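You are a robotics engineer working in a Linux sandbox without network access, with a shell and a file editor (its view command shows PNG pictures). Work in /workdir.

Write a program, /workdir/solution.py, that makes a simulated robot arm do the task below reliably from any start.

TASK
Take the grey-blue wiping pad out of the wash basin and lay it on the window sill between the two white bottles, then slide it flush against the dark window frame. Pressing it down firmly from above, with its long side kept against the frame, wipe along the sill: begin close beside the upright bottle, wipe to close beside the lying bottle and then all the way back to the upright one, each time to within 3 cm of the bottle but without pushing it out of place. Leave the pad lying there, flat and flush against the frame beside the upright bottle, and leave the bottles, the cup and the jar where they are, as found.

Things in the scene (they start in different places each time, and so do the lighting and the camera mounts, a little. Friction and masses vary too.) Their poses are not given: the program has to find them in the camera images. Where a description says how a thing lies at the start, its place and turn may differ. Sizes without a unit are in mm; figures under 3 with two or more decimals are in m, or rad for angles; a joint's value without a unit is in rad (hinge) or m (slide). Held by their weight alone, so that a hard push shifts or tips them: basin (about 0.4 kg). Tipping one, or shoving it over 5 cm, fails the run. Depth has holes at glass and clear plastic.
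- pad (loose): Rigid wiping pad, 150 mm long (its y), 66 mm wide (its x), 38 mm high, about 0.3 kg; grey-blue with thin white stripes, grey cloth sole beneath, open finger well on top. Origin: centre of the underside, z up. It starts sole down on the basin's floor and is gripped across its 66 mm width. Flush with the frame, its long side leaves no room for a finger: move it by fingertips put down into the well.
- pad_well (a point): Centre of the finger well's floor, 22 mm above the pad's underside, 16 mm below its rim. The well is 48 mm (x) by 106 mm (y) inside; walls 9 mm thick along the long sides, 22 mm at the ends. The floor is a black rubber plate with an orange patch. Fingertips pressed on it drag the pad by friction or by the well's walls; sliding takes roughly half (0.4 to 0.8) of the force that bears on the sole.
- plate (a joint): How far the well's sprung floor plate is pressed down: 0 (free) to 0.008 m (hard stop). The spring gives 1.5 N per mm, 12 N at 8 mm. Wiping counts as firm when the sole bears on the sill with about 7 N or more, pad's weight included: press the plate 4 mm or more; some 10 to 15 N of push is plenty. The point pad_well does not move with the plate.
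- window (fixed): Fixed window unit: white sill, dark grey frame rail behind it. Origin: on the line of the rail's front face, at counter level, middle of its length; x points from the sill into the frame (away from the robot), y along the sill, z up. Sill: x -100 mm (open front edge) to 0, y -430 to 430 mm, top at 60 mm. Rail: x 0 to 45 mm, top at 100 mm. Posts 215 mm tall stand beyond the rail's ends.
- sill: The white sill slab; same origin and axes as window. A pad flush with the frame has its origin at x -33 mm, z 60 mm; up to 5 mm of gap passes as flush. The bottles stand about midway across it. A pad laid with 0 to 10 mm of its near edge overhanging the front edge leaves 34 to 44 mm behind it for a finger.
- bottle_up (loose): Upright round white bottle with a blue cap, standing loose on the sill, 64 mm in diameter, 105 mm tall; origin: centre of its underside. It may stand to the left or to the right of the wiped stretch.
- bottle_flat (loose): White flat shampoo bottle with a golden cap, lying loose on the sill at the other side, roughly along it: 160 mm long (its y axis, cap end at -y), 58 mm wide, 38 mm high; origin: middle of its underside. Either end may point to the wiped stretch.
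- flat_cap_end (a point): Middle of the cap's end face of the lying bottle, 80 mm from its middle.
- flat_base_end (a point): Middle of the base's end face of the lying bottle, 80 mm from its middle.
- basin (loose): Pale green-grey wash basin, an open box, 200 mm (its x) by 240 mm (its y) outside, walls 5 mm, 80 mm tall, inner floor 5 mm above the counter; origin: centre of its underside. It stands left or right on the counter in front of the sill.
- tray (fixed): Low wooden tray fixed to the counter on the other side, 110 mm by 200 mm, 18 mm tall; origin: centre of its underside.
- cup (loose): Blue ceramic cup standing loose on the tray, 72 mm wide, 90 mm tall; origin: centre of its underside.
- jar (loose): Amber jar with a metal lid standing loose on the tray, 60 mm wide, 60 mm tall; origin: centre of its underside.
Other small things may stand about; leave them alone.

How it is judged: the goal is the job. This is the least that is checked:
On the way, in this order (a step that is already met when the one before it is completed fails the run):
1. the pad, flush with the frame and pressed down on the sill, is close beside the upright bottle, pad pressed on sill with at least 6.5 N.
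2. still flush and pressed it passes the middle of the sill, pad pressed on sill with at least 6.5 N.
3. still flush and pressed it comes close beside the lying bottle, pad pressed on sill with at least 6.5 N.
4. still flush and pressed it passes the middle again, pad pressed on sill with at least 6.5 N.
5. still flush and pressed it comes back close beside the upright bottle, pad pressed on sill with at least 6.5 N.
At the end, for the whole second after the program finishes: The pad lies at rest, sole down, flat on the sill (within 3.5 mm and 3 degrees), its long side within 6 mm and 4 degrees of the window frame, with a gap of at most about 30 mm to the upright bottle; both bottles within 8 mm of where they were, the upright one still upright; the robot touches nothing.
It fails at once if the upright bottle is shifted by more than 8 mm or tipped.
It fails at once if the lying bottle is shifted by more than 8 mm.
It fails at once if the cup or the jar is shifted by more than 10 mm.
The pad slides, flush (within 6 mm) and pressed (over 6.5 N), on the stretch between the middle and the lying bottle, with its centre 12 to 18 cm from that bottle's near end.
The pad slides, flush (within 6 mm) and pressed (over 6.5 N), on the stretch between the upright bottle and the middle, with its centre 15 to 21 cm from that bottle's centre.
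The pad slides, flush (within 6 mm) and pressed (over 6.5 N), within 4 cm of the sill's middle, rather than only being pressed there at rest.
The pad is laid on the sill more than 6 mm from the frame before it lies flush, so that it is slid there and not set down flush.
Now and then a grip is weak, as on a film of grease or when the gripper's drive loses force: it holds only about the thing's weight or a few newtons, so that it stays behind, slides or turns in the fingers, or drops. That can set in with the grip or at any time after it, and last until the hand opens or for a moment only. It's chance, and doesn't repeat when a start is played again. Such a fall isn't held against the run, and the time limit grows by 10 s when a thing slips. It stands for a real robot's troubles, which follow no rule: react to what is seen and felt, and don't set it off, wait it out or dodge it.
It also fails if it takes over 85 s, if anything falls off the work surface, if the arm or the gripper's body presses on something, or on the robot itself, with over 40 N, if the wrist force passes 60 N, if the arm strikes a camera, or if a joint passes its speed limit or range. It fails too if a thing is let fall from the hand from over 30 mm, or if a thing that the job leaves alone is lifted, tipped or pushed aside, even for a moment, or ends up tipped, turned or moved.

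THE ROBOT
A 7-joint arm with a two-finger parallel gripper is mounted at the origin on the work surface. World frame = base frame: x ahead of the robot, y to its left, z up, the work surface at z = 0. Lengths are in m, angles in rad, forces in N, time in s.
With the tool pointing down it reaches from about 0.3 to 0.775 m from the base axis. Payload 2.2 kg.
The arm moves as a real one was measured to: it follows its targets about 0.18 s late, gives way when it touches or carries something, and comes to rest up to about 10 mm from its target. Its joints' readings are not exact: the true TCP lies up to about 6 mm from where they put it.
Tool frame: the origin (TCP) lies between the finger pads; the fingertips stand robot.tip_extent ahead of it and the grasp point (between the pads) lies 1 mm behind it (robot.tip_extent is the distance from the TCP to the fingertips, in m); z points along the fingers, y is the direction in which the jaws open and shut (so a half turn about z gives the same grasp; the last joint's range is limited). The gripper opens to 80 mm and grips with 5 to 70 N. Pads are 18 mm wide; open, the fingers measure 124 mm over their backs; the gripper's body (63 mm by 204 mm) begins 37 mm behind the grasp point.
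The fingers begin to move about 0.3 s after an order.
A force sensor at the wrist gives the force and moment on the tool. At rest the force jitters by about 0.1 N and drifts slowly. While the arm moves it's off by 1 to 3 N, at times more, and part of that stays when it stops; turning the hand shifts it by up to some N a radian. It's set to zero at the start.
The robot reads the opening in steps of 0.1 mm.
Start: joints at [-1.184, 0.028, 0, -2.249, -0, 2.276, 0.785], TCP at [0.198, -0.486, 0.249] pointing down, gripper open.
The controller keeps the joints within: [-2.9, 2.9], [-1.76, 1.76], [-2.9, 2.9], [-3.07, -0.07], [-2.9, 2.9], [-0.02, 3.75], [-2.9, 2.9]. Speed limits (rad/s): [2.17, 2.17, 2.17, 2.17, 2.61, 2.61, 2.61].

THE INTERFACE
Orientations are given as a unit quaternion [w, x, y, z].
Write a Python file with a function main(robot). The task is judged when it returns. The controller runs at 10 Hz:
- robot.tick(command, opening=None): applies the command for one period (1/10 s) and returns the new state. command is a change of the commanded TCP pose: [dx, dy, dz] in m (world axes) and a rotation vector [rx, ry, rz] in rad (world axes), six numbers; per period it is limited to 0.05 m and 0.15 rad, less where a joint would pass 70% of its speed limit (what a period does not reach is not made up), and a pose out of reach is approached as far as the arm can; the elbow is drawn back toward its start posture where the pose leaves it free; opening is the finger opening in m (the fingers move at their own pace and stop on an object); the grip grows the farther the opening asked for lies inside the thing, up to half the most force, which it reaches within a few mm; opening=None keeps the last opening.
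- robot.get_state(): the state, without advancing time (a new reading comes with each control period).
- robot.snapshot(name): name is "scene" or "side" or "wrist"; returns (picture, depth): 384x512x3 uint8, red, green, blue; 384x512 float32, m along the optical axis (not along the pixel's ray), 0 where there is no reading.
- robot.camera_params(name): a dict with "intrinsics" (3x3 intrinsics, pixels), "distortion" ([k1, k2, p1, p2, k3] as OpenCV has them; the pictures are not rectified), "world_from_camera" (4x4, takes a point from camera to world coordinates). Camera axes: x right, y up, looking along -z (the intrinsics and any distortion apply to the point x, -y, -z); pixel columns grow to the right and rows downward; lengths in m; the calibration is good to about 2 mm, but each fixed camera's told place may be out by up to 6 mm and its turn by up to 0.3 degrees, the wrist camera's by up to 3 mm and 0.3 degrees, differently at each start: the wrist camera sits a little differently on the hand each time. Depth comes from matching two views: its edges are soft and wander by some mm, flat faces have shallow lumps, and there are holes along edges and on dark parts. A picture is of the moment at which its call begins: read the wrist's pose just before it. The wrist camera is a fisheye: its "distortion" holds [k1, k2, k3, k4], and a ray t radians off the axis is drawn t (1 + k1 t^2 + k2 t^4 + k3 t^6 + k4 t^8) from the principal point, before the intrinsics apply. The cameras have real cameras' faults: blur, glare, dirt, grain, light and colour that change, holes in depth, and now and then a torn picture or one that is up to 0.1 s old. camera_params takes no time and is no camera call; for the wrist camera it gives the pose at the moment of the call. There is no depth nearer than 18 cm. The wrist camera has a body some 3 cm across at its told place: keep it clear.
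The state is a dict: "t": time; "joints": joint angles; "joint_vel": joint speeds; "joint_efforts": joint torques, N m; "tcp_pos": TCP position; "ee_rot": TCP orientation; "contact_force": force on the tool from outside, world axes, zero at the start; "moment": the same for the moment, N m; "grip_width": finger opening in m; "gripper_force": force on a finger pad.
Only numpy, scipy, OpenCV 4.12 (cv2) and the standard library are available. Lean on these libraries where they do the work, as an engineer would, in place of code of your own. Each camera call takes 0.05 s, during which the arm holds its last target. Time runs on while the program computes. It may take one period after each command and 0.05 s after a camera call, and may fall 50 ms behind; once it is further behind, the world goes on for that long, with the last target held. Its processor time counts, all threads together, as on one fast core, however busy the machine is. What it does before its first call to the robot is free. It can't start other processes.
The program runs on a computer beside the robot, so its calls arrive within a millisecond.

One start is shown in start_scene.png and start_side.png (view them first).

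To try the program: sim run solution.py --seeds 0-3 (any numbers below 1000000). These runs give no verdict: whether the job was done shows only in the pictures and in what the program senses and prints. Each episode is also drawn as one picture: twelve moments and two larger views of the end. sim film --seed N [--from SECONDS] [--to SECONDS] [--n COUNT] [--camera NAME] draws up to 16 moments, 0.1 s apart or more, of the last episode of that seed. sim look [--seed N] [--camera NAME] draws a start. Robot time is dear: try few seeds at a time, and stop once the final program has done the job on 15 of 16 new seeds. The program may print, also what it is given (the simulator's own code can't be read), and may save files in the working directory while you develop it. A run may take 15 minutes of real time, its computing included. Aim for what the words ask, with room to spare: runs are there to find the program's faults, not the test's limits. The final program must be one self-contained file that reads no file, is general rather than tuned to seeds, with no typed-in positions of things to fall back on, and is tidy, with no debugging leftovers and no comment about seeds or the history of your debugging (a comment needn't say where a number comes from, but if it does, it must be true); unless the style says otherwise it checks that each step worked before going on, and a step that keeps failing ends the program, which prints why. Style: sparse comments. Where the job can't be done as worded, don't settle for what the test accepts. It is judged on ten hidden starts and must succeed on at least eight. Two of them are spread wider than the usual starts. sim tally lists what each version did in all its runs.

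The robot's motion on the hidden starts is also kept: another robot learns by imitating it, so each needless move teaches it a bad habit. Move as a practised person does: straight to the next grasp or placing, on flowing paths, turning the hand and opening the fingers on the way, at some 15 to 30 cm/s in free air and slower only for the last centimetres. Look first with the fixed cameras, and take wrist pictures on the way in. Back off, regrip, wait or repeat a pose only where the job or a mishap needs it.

View /workdir/start_scene.png

View /workdir/start_side.png

```bash
cd /workdir; ls -la; sim --help; sim run --help; sim look --help; sim film --help; nproc; python3 -c "import matplotlib; print(matplotlib.__version__)"
```

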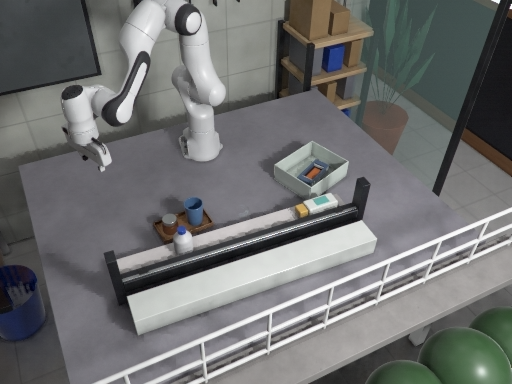

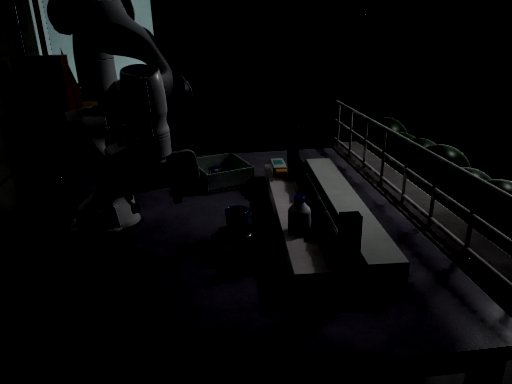

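```text
total 348
drwxr-xr-x  3 agent agent   4096 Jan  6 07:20 .
drwxr-xr-x 23 root  root    4096 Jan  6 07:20 ..
drwxr-xr-x  2 agent agent   4096 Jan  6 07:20 pics
-rw-r--r--  1 agent agent 257472 Jan  1  1970 start_scene.png
-rw-r--r--  1 agent agent  85346 Jan  1  1970 start_side.png
usage: sim [-h] {run,look,film,tally} ...

positional arguments:
  {run,look,film,tally}

options:
  -h, --help            show this help message and exit
usage: sim run [-h] [--seeds SEEDS] [--film] program

positional arguments:
  program

options:
  -h, --help     show this help message and exit
  --seeds SEEDS
  --film
usage: sim look [-h] [--seed SEED] [--camera CAMERA]

options:
  -h, --help       show this help message and exit
  --seed SEED
  --camera CAMERA
usage: sim film [-h] [--seed SEED] [--from START] [--to STOP] [--n N]
                [--camera CAMERA]

options:
  -h, --help       show this help message and exit
  --seed SEED
  --from START
  --to STOP
  --n N
  --camera CAMERA
4
Traceback (most recent call last):
  File "<string>", line 1, in <module>
    import matplotlib; print(matplotlib.__version__)
    ^^^^^^^^^^^^^^^^^
ModuleNotFoundError: No module named 'matplotlib'
```

```bash
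cd /workdir; mkdir -p d; cat > grab.py <<'E'
import numpy as np, pickle, time, os
def main(robot):
    out={'state':robot.get_state(),'tip':robot.tip_extent}
    for n in ['scene','side','wrist']:
        out[n]=[(robot.camera_params(n),)+tuple(robot.snapshot(n)) for _ in range(3)]
    k=len([f for f in os.listdir('/workdir/d') if f.startswith('g')])
    pickle.dump(out,open('/workdir/d/g%d_%d.pkl'%(k,os.getpid()),'wb'))
    print(k,os.getpid(),out['state'],out['tip'],[out[n][0][0] for n in ['scene','side','wrist']], [a for a in dir(robot) if a[0]!='_'])
E
time sim run grab.py --seeds 0-7 > log; head -70 log; ls d pics
```

```text
seed 0: ran (1.75 s)
  peaks (forces smoothed over 0.04 s; joint_speed as a share of its limit): {'wrist_N': 0.08, 'joint_speed': 0.0}
  printed:
    0 877 {'t': 0.0, 'joints': array([-1.18410128e+00,  2.62745304e-02,  1.04776048e-04, -2.24826699e+00,
           -3.71717226e-08,  2.27612571e+00,  7.85402331e-01]), 'joint_vel': array([-0.00259013, -0.0011615 , -0.00223654,  0.00068588,  0.00117969,
            0.00472533,  0.00028349]), 'joint_efforts': array([-6.86400231e-03, -2.88210809e+01,  2.61813005e-02,  2.07085712e+01,
            4.78706783e-01,  2.22008004e+00,  1.42000405e-01]), 'tcp_pos': array([ 0.1981432 , -0.4864566 ,  0.25008538]), 'ee_rot': array([ 4.40873996e-04,  8.29825522e-01, -5.58022379e-01,  6.58064742e-04]), 'contact_force': array([0., 0., 0.]), 'moment': array([-0.00296581, -0.00191839, -0.00446105]), 'gripper_force': 0.0, 'grip_width': 0.0805} 0.008 [{'intrinsics': array([[488.  ,   0.  , 255.58],
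           [  0.  , 488.  , 200.78],
           [  0.  ,   0.  ,   1.  ]]), 'distortion': array([0.0198, 0.    , 0.    , 0.    , 0.    ]), 'world_from_camera': array([[ 0.46720871, -0.61546743,  0.63475654,  1.64947181],
           [ 0.8841392 ,  0.32220115, -0.33835527, -0.59955762],
           [ 0.00372736,  0.71929567,  0.69469407,  1.37138674],
           [ 0.        ,  0.        ,  0.        ,  1.        ]])}, {'intrinsics': array([[429.776,   0.   , 255.5  ],
           [  0.   , 429.776, 191.5  ],
           [  0.   ,   0.   ,   1.   ]]), 'distortion': array([0., 0., 0., 0., 0.]), 'world_from_camera': array([[ 0.99369657,  0.02896891, -0.10829554,  0.31975894],
           [-0.11172083,  0.33562685, -0.9353465 , -1.37166152],
           [ 0.00925093,  0.94154948,  0.33674768,  0.5755559 ],
           [ 0.        ,  0.        ,  0.        ,  1.        ]])}, {'intrinsics': array([[335.44,   0.  , 255.5 ],
           [  0.  , 335.2 , 191.5 ],
           [  0.  ,   0.  ,   1.  ]]), 'distortion': array([-0.012,  0.   ,  0.   ,  0.   ]), 'world_from_camera': array([[-9.26241104e-01,  3.49518029e-01,  1.41118975e-01,
             2.38400584e-01],
           [-3.76931575e-01, -8.58804676e-01, -3.46954055e-01,
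            -5.58713371e-01],
           [-7.30623776e-05, -3.74555304e-01,  9.27204572e-01,
             3.34018761e-01],
           [ 0.00000000e+00,  0.00000000e+00,  0.00000000e+00,
             1.00000000e+00]])}] ['Unreachable', 'camera_params', 'get_state', 'snapshot', 'tick', 'tip_extent']
seed 1: ran (1.75 s)
  peaks (forces smoothed over 0.04 s; joint_speed as a share of its limit): {'wrist_N': 0.08, 'joint_speed': 0.0}
  printed:
    2 884 {'t': 0.0, 'joints': array([-1.18409978e+00,  2.62759013e-02,  1.02689961e-04, -2.24826848e+00,
            3.85385668e-07,  2.27612967e+00,  7.85399374e-01]), 'joint_vel': array([-0.0022156 , -0.00021032,  0.00264997,  0.0029016 ,  0.00150119,
            0.00278121,  0.00101727]), 'joint_efforts': array([-5.94943604e-03, -2.88142756e+01,  2.94528283e-02,  2.07166721e+01,
            4.84768806e-01,  2.22269373e+00,  1.41893853e-01]), 'tcp_pos': array([ 0.198143  , -0.48645682,  0.25008436]), 'ee_rot': array([ 4.41070270e-04,  8.29826106e-01, -5.58021510e-01,  6.58593599e-04]), 'contact_force': array([0., 0., 0.]), 'moment': array([ 0.00440221, -0.01007204,  0.00297992]), 'gripper_force': 0.0, 'grip_width': 0.0805} 0.008 [{'intrinsics': array([[488.  ,   0.  , 255.58],
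           [  0.  , 488.  , 200.78],
           [  0.  ,   0.  ,   1.  ]]), 'distortion': array([0.0198, 0.    , 0.    , 0.    , 0.    ]), 'world_from_camera': array([[ 0.47998508, -0.60189088,  0.63823326,  1.65226523],
           [ 0.87724145,  0.32278219, -0.35532956, -0.62097139],
           [ 0.00785929,  0.73043756,  0.68293426,  1.33301217],
           [ 0.        ,  0.        ,  0.        ,  1.        ]])}, {'intrinsics': array([[429.776,   0.   , 255.5  ],
           [  0.   , 429.776, 191.5  ],
           [  0.   ,   0.   ,   1.   ]]), 'distortion': array([0., 0., 0., 0., 0.]), 'world_from_camera': array([[ 0.99195608,  0.0673619 , -0.10717051,  0.31932564],
           [-0.12388357,  0.34272062, -0.93123329, -1.35733261],
           [-0.0260001 ,  0.93701919,  0.34830883,  0.58997425],
           [ 0.        ,  0.        ,  0.        ,  1.        ]])}, {'intrinsics': array([[335.44,   0.  , 255.5 ],
           [  0.  , 335.2 , 191.5 ],
           [  0.  ,   0.  ,   1.  ]]), 'distortion': array([-0.012,  0.   ,  0.   ,  0.   ]), 'world_from_camera': array([[-9.26241104e-01,  3.49518029e-01,  1.41118975e-01,
             2.38401814e-01],
           [-3.76931575e-01, -8.58804676e-01, -3.46954055e-01,
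            -5.58712973e-01],
           [-7.30623776e-05, -3.74555304e-01,  9.27204572e-01,
             3.34018483e-01],
           [ 0.00000000e+00,  0.00000000e+00,  0.00000000e+00,
             1.00000000e+00]])}] ['Unreachable', 'camera_params', 'get_state', 'snapshot', 'tick', 'tip_extent']
seed 2: ran (1.75 s)
  peaks (forces smoothed over 0.04 s; joint_speed as a share of its limit): {'wrist_N': 0.08, 'joint_speed': 0.0}
  printed:
    1 883 {'t': 0.0, 'joints': array([-1.18409777e+00,  2.62759525e-02,  1.03652027e-04, -2.24826713e+00,
           -1.24205611e-06,  2.27613087e+00,  7.85400371e-01]), 'joint_vel': array([ 0.00156769,  0.00081158,  0.00141952, -0.00118133,  0.00118501,
            0.00147436,  0.00022555]), 'joint_efforts': array([-6.98677147e-03, -2.88205221e+01,  1.92818566e-02,  2.07084969e+01,
            4.80571151e-01,  2.22054190e+00,  1.34639460e-01]), 'tcp_pos': array([ 0.19814459, -0.48645702,  0.25008503]), 'ee_rot': array([ 4.42270007e-04,  8.29826951e-01, -5.58020252e-01,  6.59292161e-04]), 'contact_force': array([0., 0., 0.]), 'moment': array([ 0.00110868,  0.00578406, -0.00315021]), 'gripper_force': 0.0, 'grip_width': 0.0805} 0.008 [{'intrinsics': array([[488.  ,   0.  , 255.58],
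           [  0.  , 488.  , 200.78],
           [  0.  ,   0.  ,   1.  ]]), 'distortion': array([0.0198, 0.    , 0.    , 0.    , 0.    ]), 'world_from_camera': array([[ 0.47133362, -0.60729137,  0.63956376,  1.66878013],
           [ 0.88180681,  0.33778631, -0.32911572, -0.5934007 ],
           [-0.01616675,  0.71909499,  0.69472371,  1.35715599],
           [ 0.        ,  0.        ,  0.        ,  1.        ]])}, {'intrinsics': array([[429.776,   0.   , 255.5  ],
           [  0.   , 429.776, 191.5  ],
           [  0.   ,   0.   ,   1.   ]]), 'distortion': array([0., 0., 0., 0., 0.]), 'world_from_camera': array([[ 0.99264901,  0.03159937, -0.11683075,  0.31559908],
           [-0.12031531,  0.36229818, -0.92426417, -1.35340136],
           [ 0.0131214 ,  0.93152644,  0.36343682,  0.6117309 ],
           [ 0.        ,  0.        ,  0.        ,  1.        ]])}, {'intrinsics': array([[335.44,   0.  , 255.5 ],
           [  0.  , 335.2 , 191.5 ],
d:
g0_877.pkl
g1_883.pkl
g2_884.pkl
g3_882.pkl
g4_2861.pkl
g5_2864.pkl
g6_2868.pkl
g7_2867.pkl

pics:

real	0m15.195s
user	0m0.026s
sys	0m0.008s
```

```bash
cd /workdir; grep -E "^    [0-9] [0-9]+ |^seed" log | cut -c1-30; tail -3 log | cut -c1-200; cat > v.py <<'E'
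import numpy as np, pickle, glob, cv2
fs=sorted(glob.glob('d/g*.pkl'))
D=[pickle.load(open(f,'rb')) for f in fs]
def tile(ims,c): 
    return np.vstack([np.hstack(ims[i:i+c]) for i in range(0,len(ims),c)])
cv2.imwrite('a.png',tile([d['scene'][0][1][:,:,::-1] for d in D],4))
cv2.imwrite('b.png',tile([d['side'][0][1][:,:,::-1] for d in D],4))
def cloud(p,dep):
    v,u=np.mgrid[:384,:512]
    xy=cv2.undistortPoints(np.stack([u,v],-1).reshape(-1,1,2).astype(np.float32),p['intrinsics'],p['distortion']).reshape(384,512,2)
    P=np.stack([xy[...,0]*dep,-xy[...,1]*dep,-dep],-1)
    T=p['world_from_camera']; return P@T[:3,:3].T+T[:3,3]
ims=[]
for d in D[:2]:
  for n in ['scene','side']:
    p,im,dep=d[n][0]; P=cloud(p,dep)
    h=cv2.applyColorMap(np.clip((P[...,2]+.02)/.2*255,0,255).astype(np.uint8),cv2.COLORMAP_TURBO); h[dep==0]=0
    ims.append(cv2.resize(h,None,fx=2,fy=2,interpolation=0))
cv2.imwrite('c.png',tile(ims,2))
E
python3 v.py
```

View /workdir/a.png

View /workdir/b.png

View /workdir/c.png

```text
seed 0: ran (1.75 s)
    0 877 {'t': 0.0, 'joints':
seed 1: ran (1.75 s)
    2 884 {'t': 0.0, 'joints':
seed 2: ran (1.75 s)
    1 883 {'t': 0.0, 'joints':
seed 3: ran (1.75 s)
    3 882 {'t': 0.0, 'joints':
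seed 4: ran (1.75 s)
    4 2861 {'t': 0.0, 'joints'
seed 5: ran (1.75 s)
    5 2864 {'t': 0.0, 'joints'
seed 6: ran (1.75 s)
    7 2867 {'t': 0.0, 'joints'
seed 7: ran (1.75 s)
    6 2868 {'t': 0.0, 'joints'
           [ 0.00000000e+00,  0.00000000e+00,  0.00000000e+00,
             1.00000000e+00]])}] ['Unreachable', 'camera_params', 'get_state', 'snapshot', 'tick', 'tip_extent']
8 run
```

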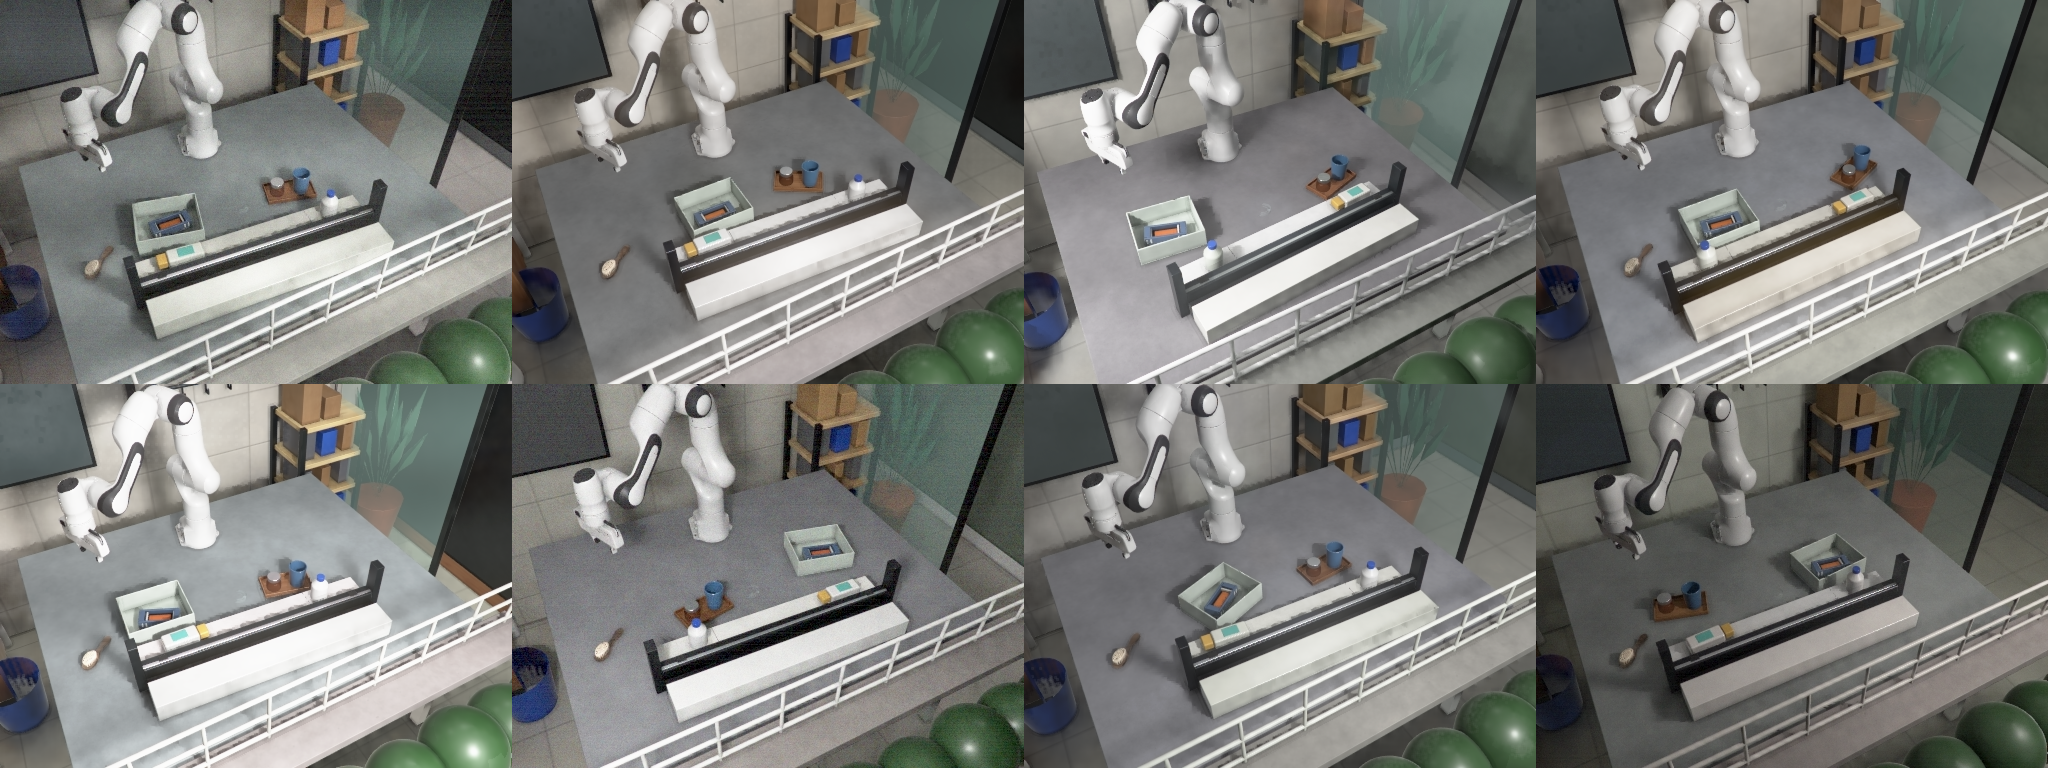

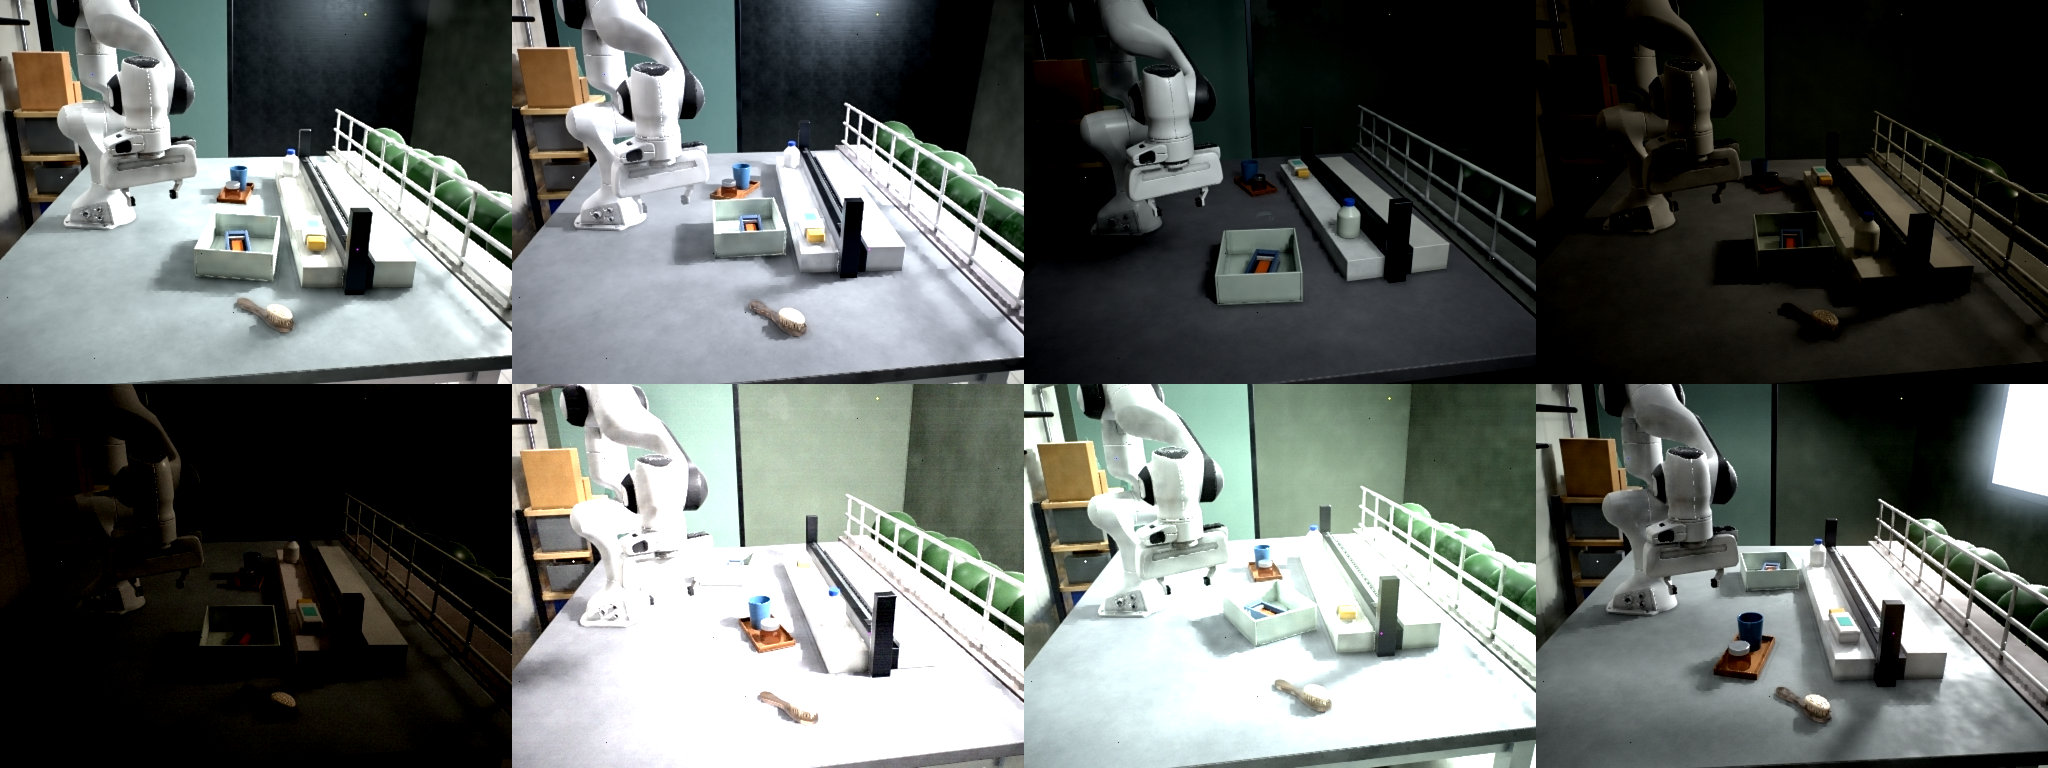

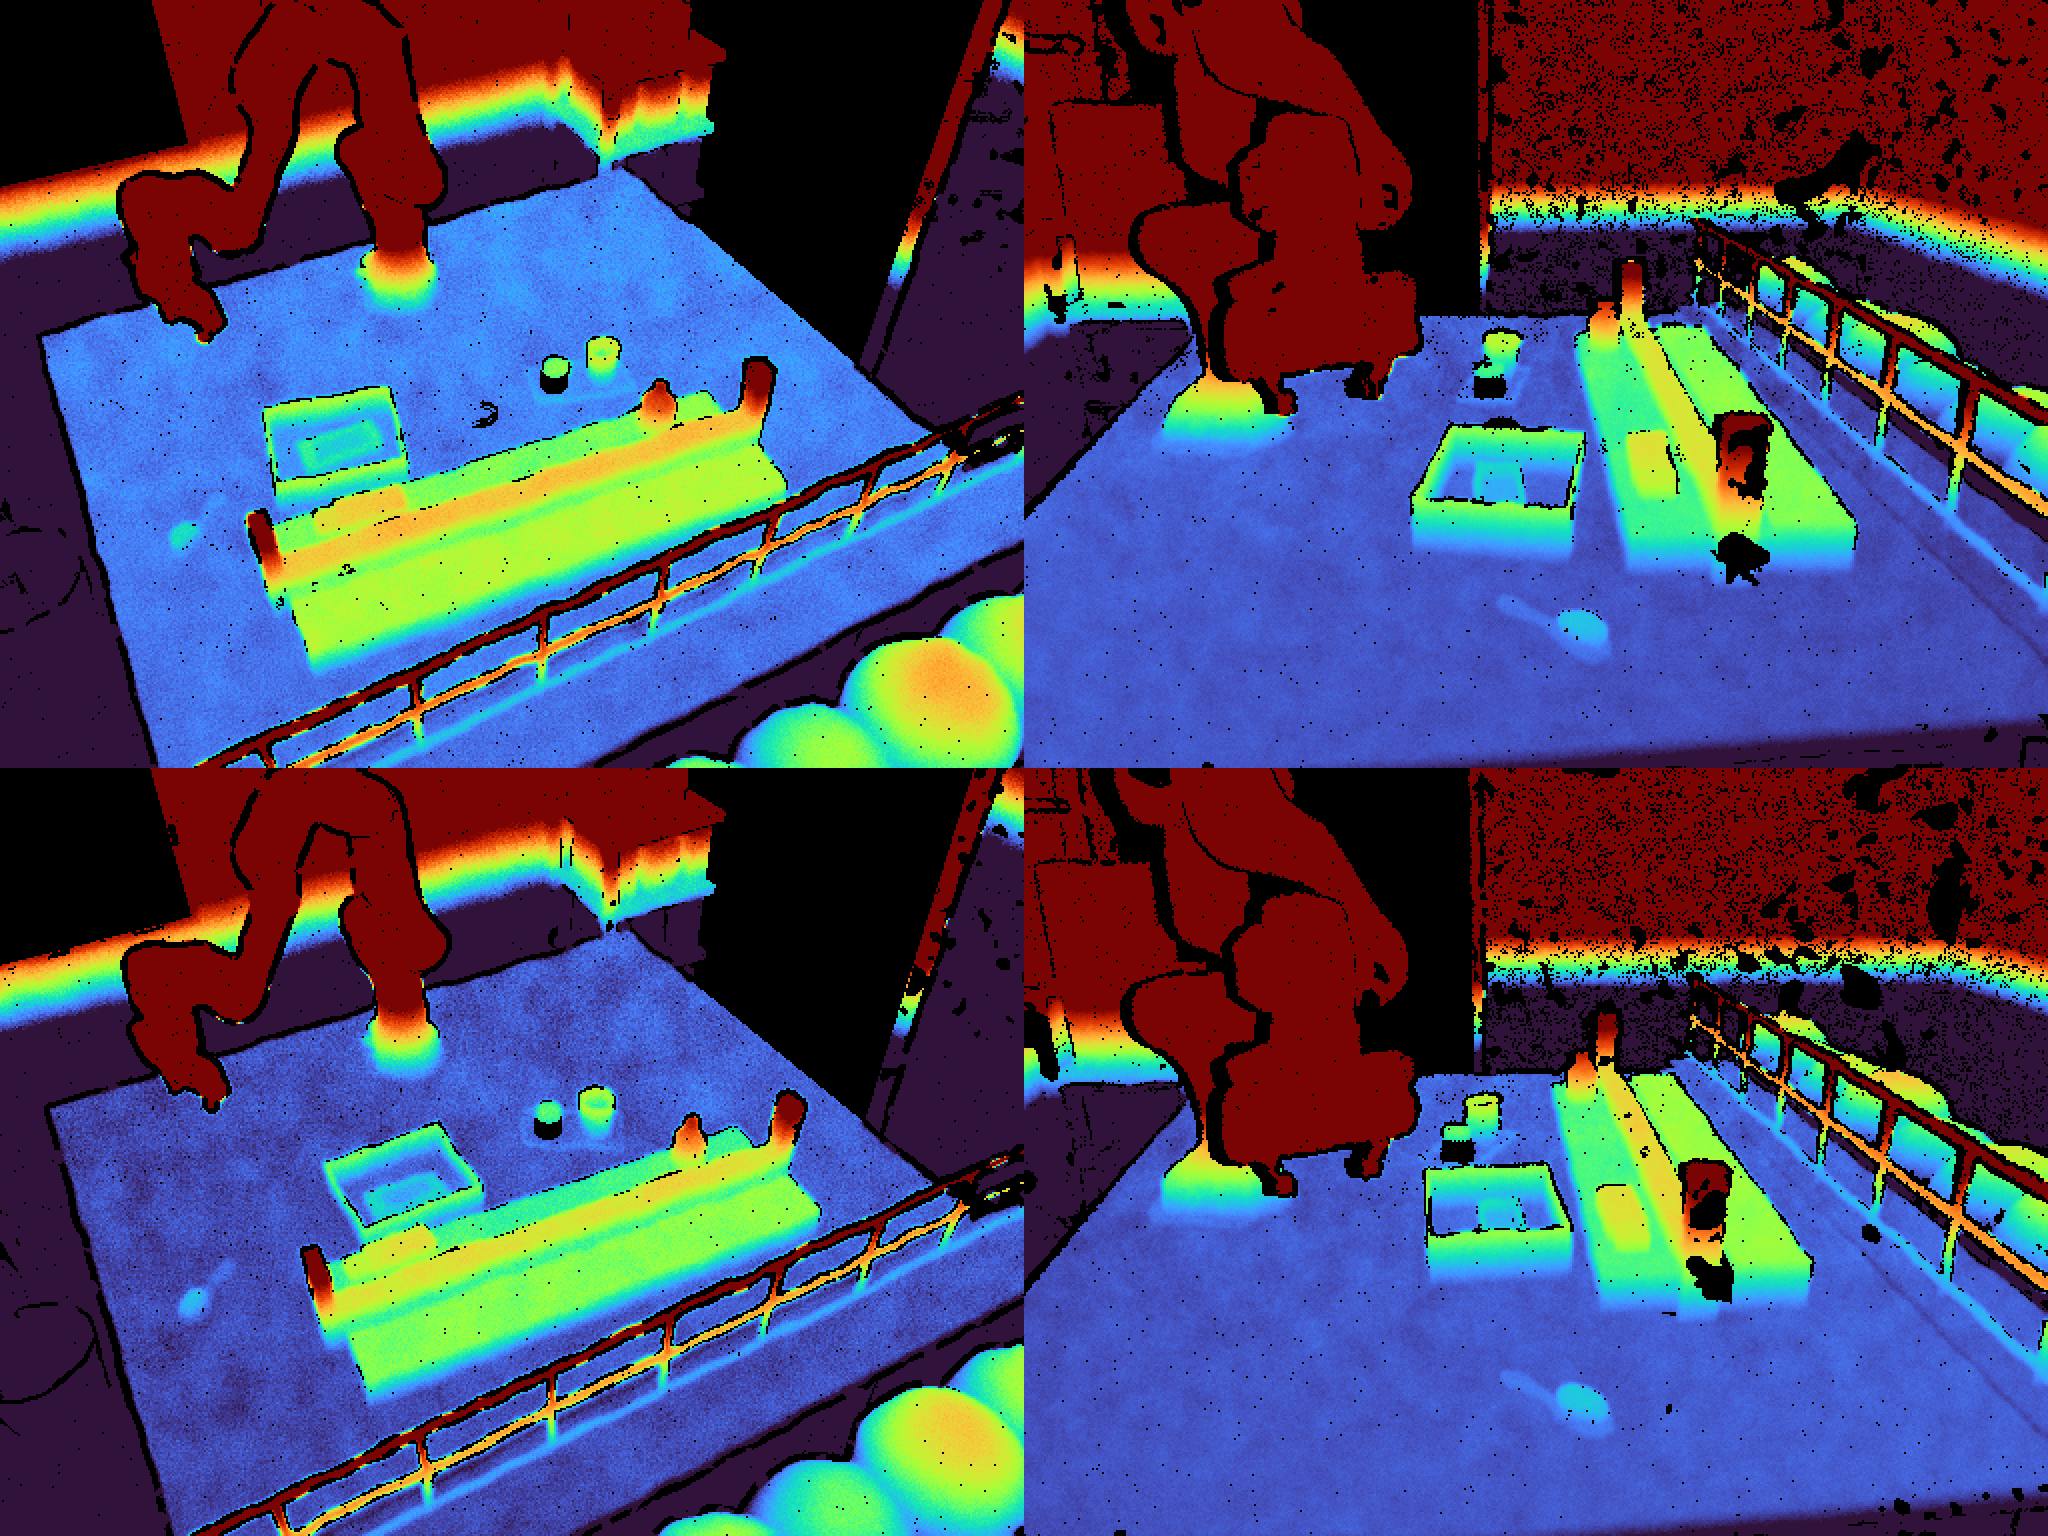

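```bash
cd /workdir; cat >> v.py <<'E'
ims=[]
for d in D:
  for n in ['scene','side']:
    r=[]
    for k in range(3):
        p,im,dep=d[n][k]; P=cloud(p,dep)
        m=(dep>0)&(abs(P[...,2])<.025)&(P[...,0]>.15)&(P[...,0]<.9)&(abs(P[...,1])<.6)
        Q=P[m]; A=np.c_[Q[:,0]-.5,Q[:,1],np.ones(len(Q))]; w=np.ones(len(Q),bool)
        for i in range(4):
            c=np.linalg.lstsq(A[w],Q[w,2],rcond=None)[0]; e=Q[:,2]-A@c; w=abs(e)<2.5*e[w].std()
        r.append(np.r_[np.degrees(c[:2]),c[2]*1e3,e[w].std()*1e3].round(2))
    print(n,*r)
    if len(ims)<8:
        m=(dep>0)&(P[...,2]<.25); Q=P[m]; Q[:,2]-=c[0]*(Q[:,0]-.5)+c[1]*Q[:,1]+c[2]
        o=np.argsort(Q[:,2]);Q=Q[o]
        H=np.zeros((500,700,3),np.uint8)
        col=cv2.applyColorMap(np.clip((Q[:,2]+.02)/.2*255,0,255).astype(np.uint8)[:,None],cv2.COLORMAP_TURBO)[:,0]
        i=((Q[:,0]-.1)*600).astype(int);j=((Q[:,1]+.58)*600).astype(int);k=(i>=0)&(i<499)&(j>=0)&(j<699)
        for a in (0,1):
          for b in (0,1): H[i[k]+a,j[k]+b]=col[k]
        ims.append(H)
cv2.imwrite('c.png',tile(ims,2))
cv2.imwrite('b.png',tile([d['wrist'][0][1][:,:,::-1] for d in D],4))
E
python3 v.py
```

View /workdir/c.png

View /workdir/b.png

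```text
scene [-0.23  0.21 12.04  4.53] [-0.18  0.21 12.07  4.41] [-0.15  0.2  12.08  4.47]
side [-0.26  0.13 -0.67  1.94] [-0.28  0.14 -0.48  1.87] [-0.29  0.13 -0.57  1.89]
scene [ 0.02  0.39 -0.69  4.4 ] [ 0.01  0.37 -1.07  4.31] [ 0.03  0.39 -0.88  4.24]
side [0.28 0.2  2.15 1.89] [0.3  0.19 2.05 1.92] [0.29 0.14 1.6  1.91]
scene [ 0.14  0.15 -5.46  4.29] [ 0.05  0.19 -5.2   4.44] [ 0.06  0.16 -5.22  4.49]
side [-0.16  0.02 -2.68  1.97] [-0.2  -0.03 -3.06  1.96] [-0.17 -0.03 -3.02  1.95]
scene [ 0.3  -0.12 -1.2   4.54] [ 0.27 -0.13 -1.3   4.6 ] [ 0.22 -0.14 -1.11  4.53]
side [ 0.11 -0.3  -8.1   1.96] [ 0.14 -0.28 -7.83  1.94] [ 0.14 -0.27 -7.91  1.83]
scene [-0.07  0.07  5.69  4.51] [-0.02  0.08  5.94  4.53] [-0.05  0.06  5.93  4.39]
side [-0.18  0.12  1.66  1.84] [-0.13  0.14  1.85  2.12] [-0.15  0.13  1.58  1.96]
scene [-0.03 -0.06  0.22  4.33] [-0.07 -0.04  0.38  4.41] [-0.03 -0.01  0.69  4.37]
side [0.04 0.15 3.32 1.76] [0.05 0.14 3.29 1.84] [0.04 0.16 3.43 1.83]
scene [-0.11  0.14  2.24  4.24] [-0.12  0.13  2.27  4.23] [-0.13  0.12  2.15  4.36]
side [0.01 0.09 1.36 1.84] [0.03 0.03 0.84 1.88] [0.03 0.09 1.53 1.83]
scene [0.09 0.   2.48 4.17] [0.1  0.   2.71 4.23] [ 0.05 -0.04  2.77  4.17]
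side [ 0.27 -0.03  1.66  1.92] [ 0.26 -0.04  1.39  1.92] [ 0.29 -0.05  1.5   1.91]
```

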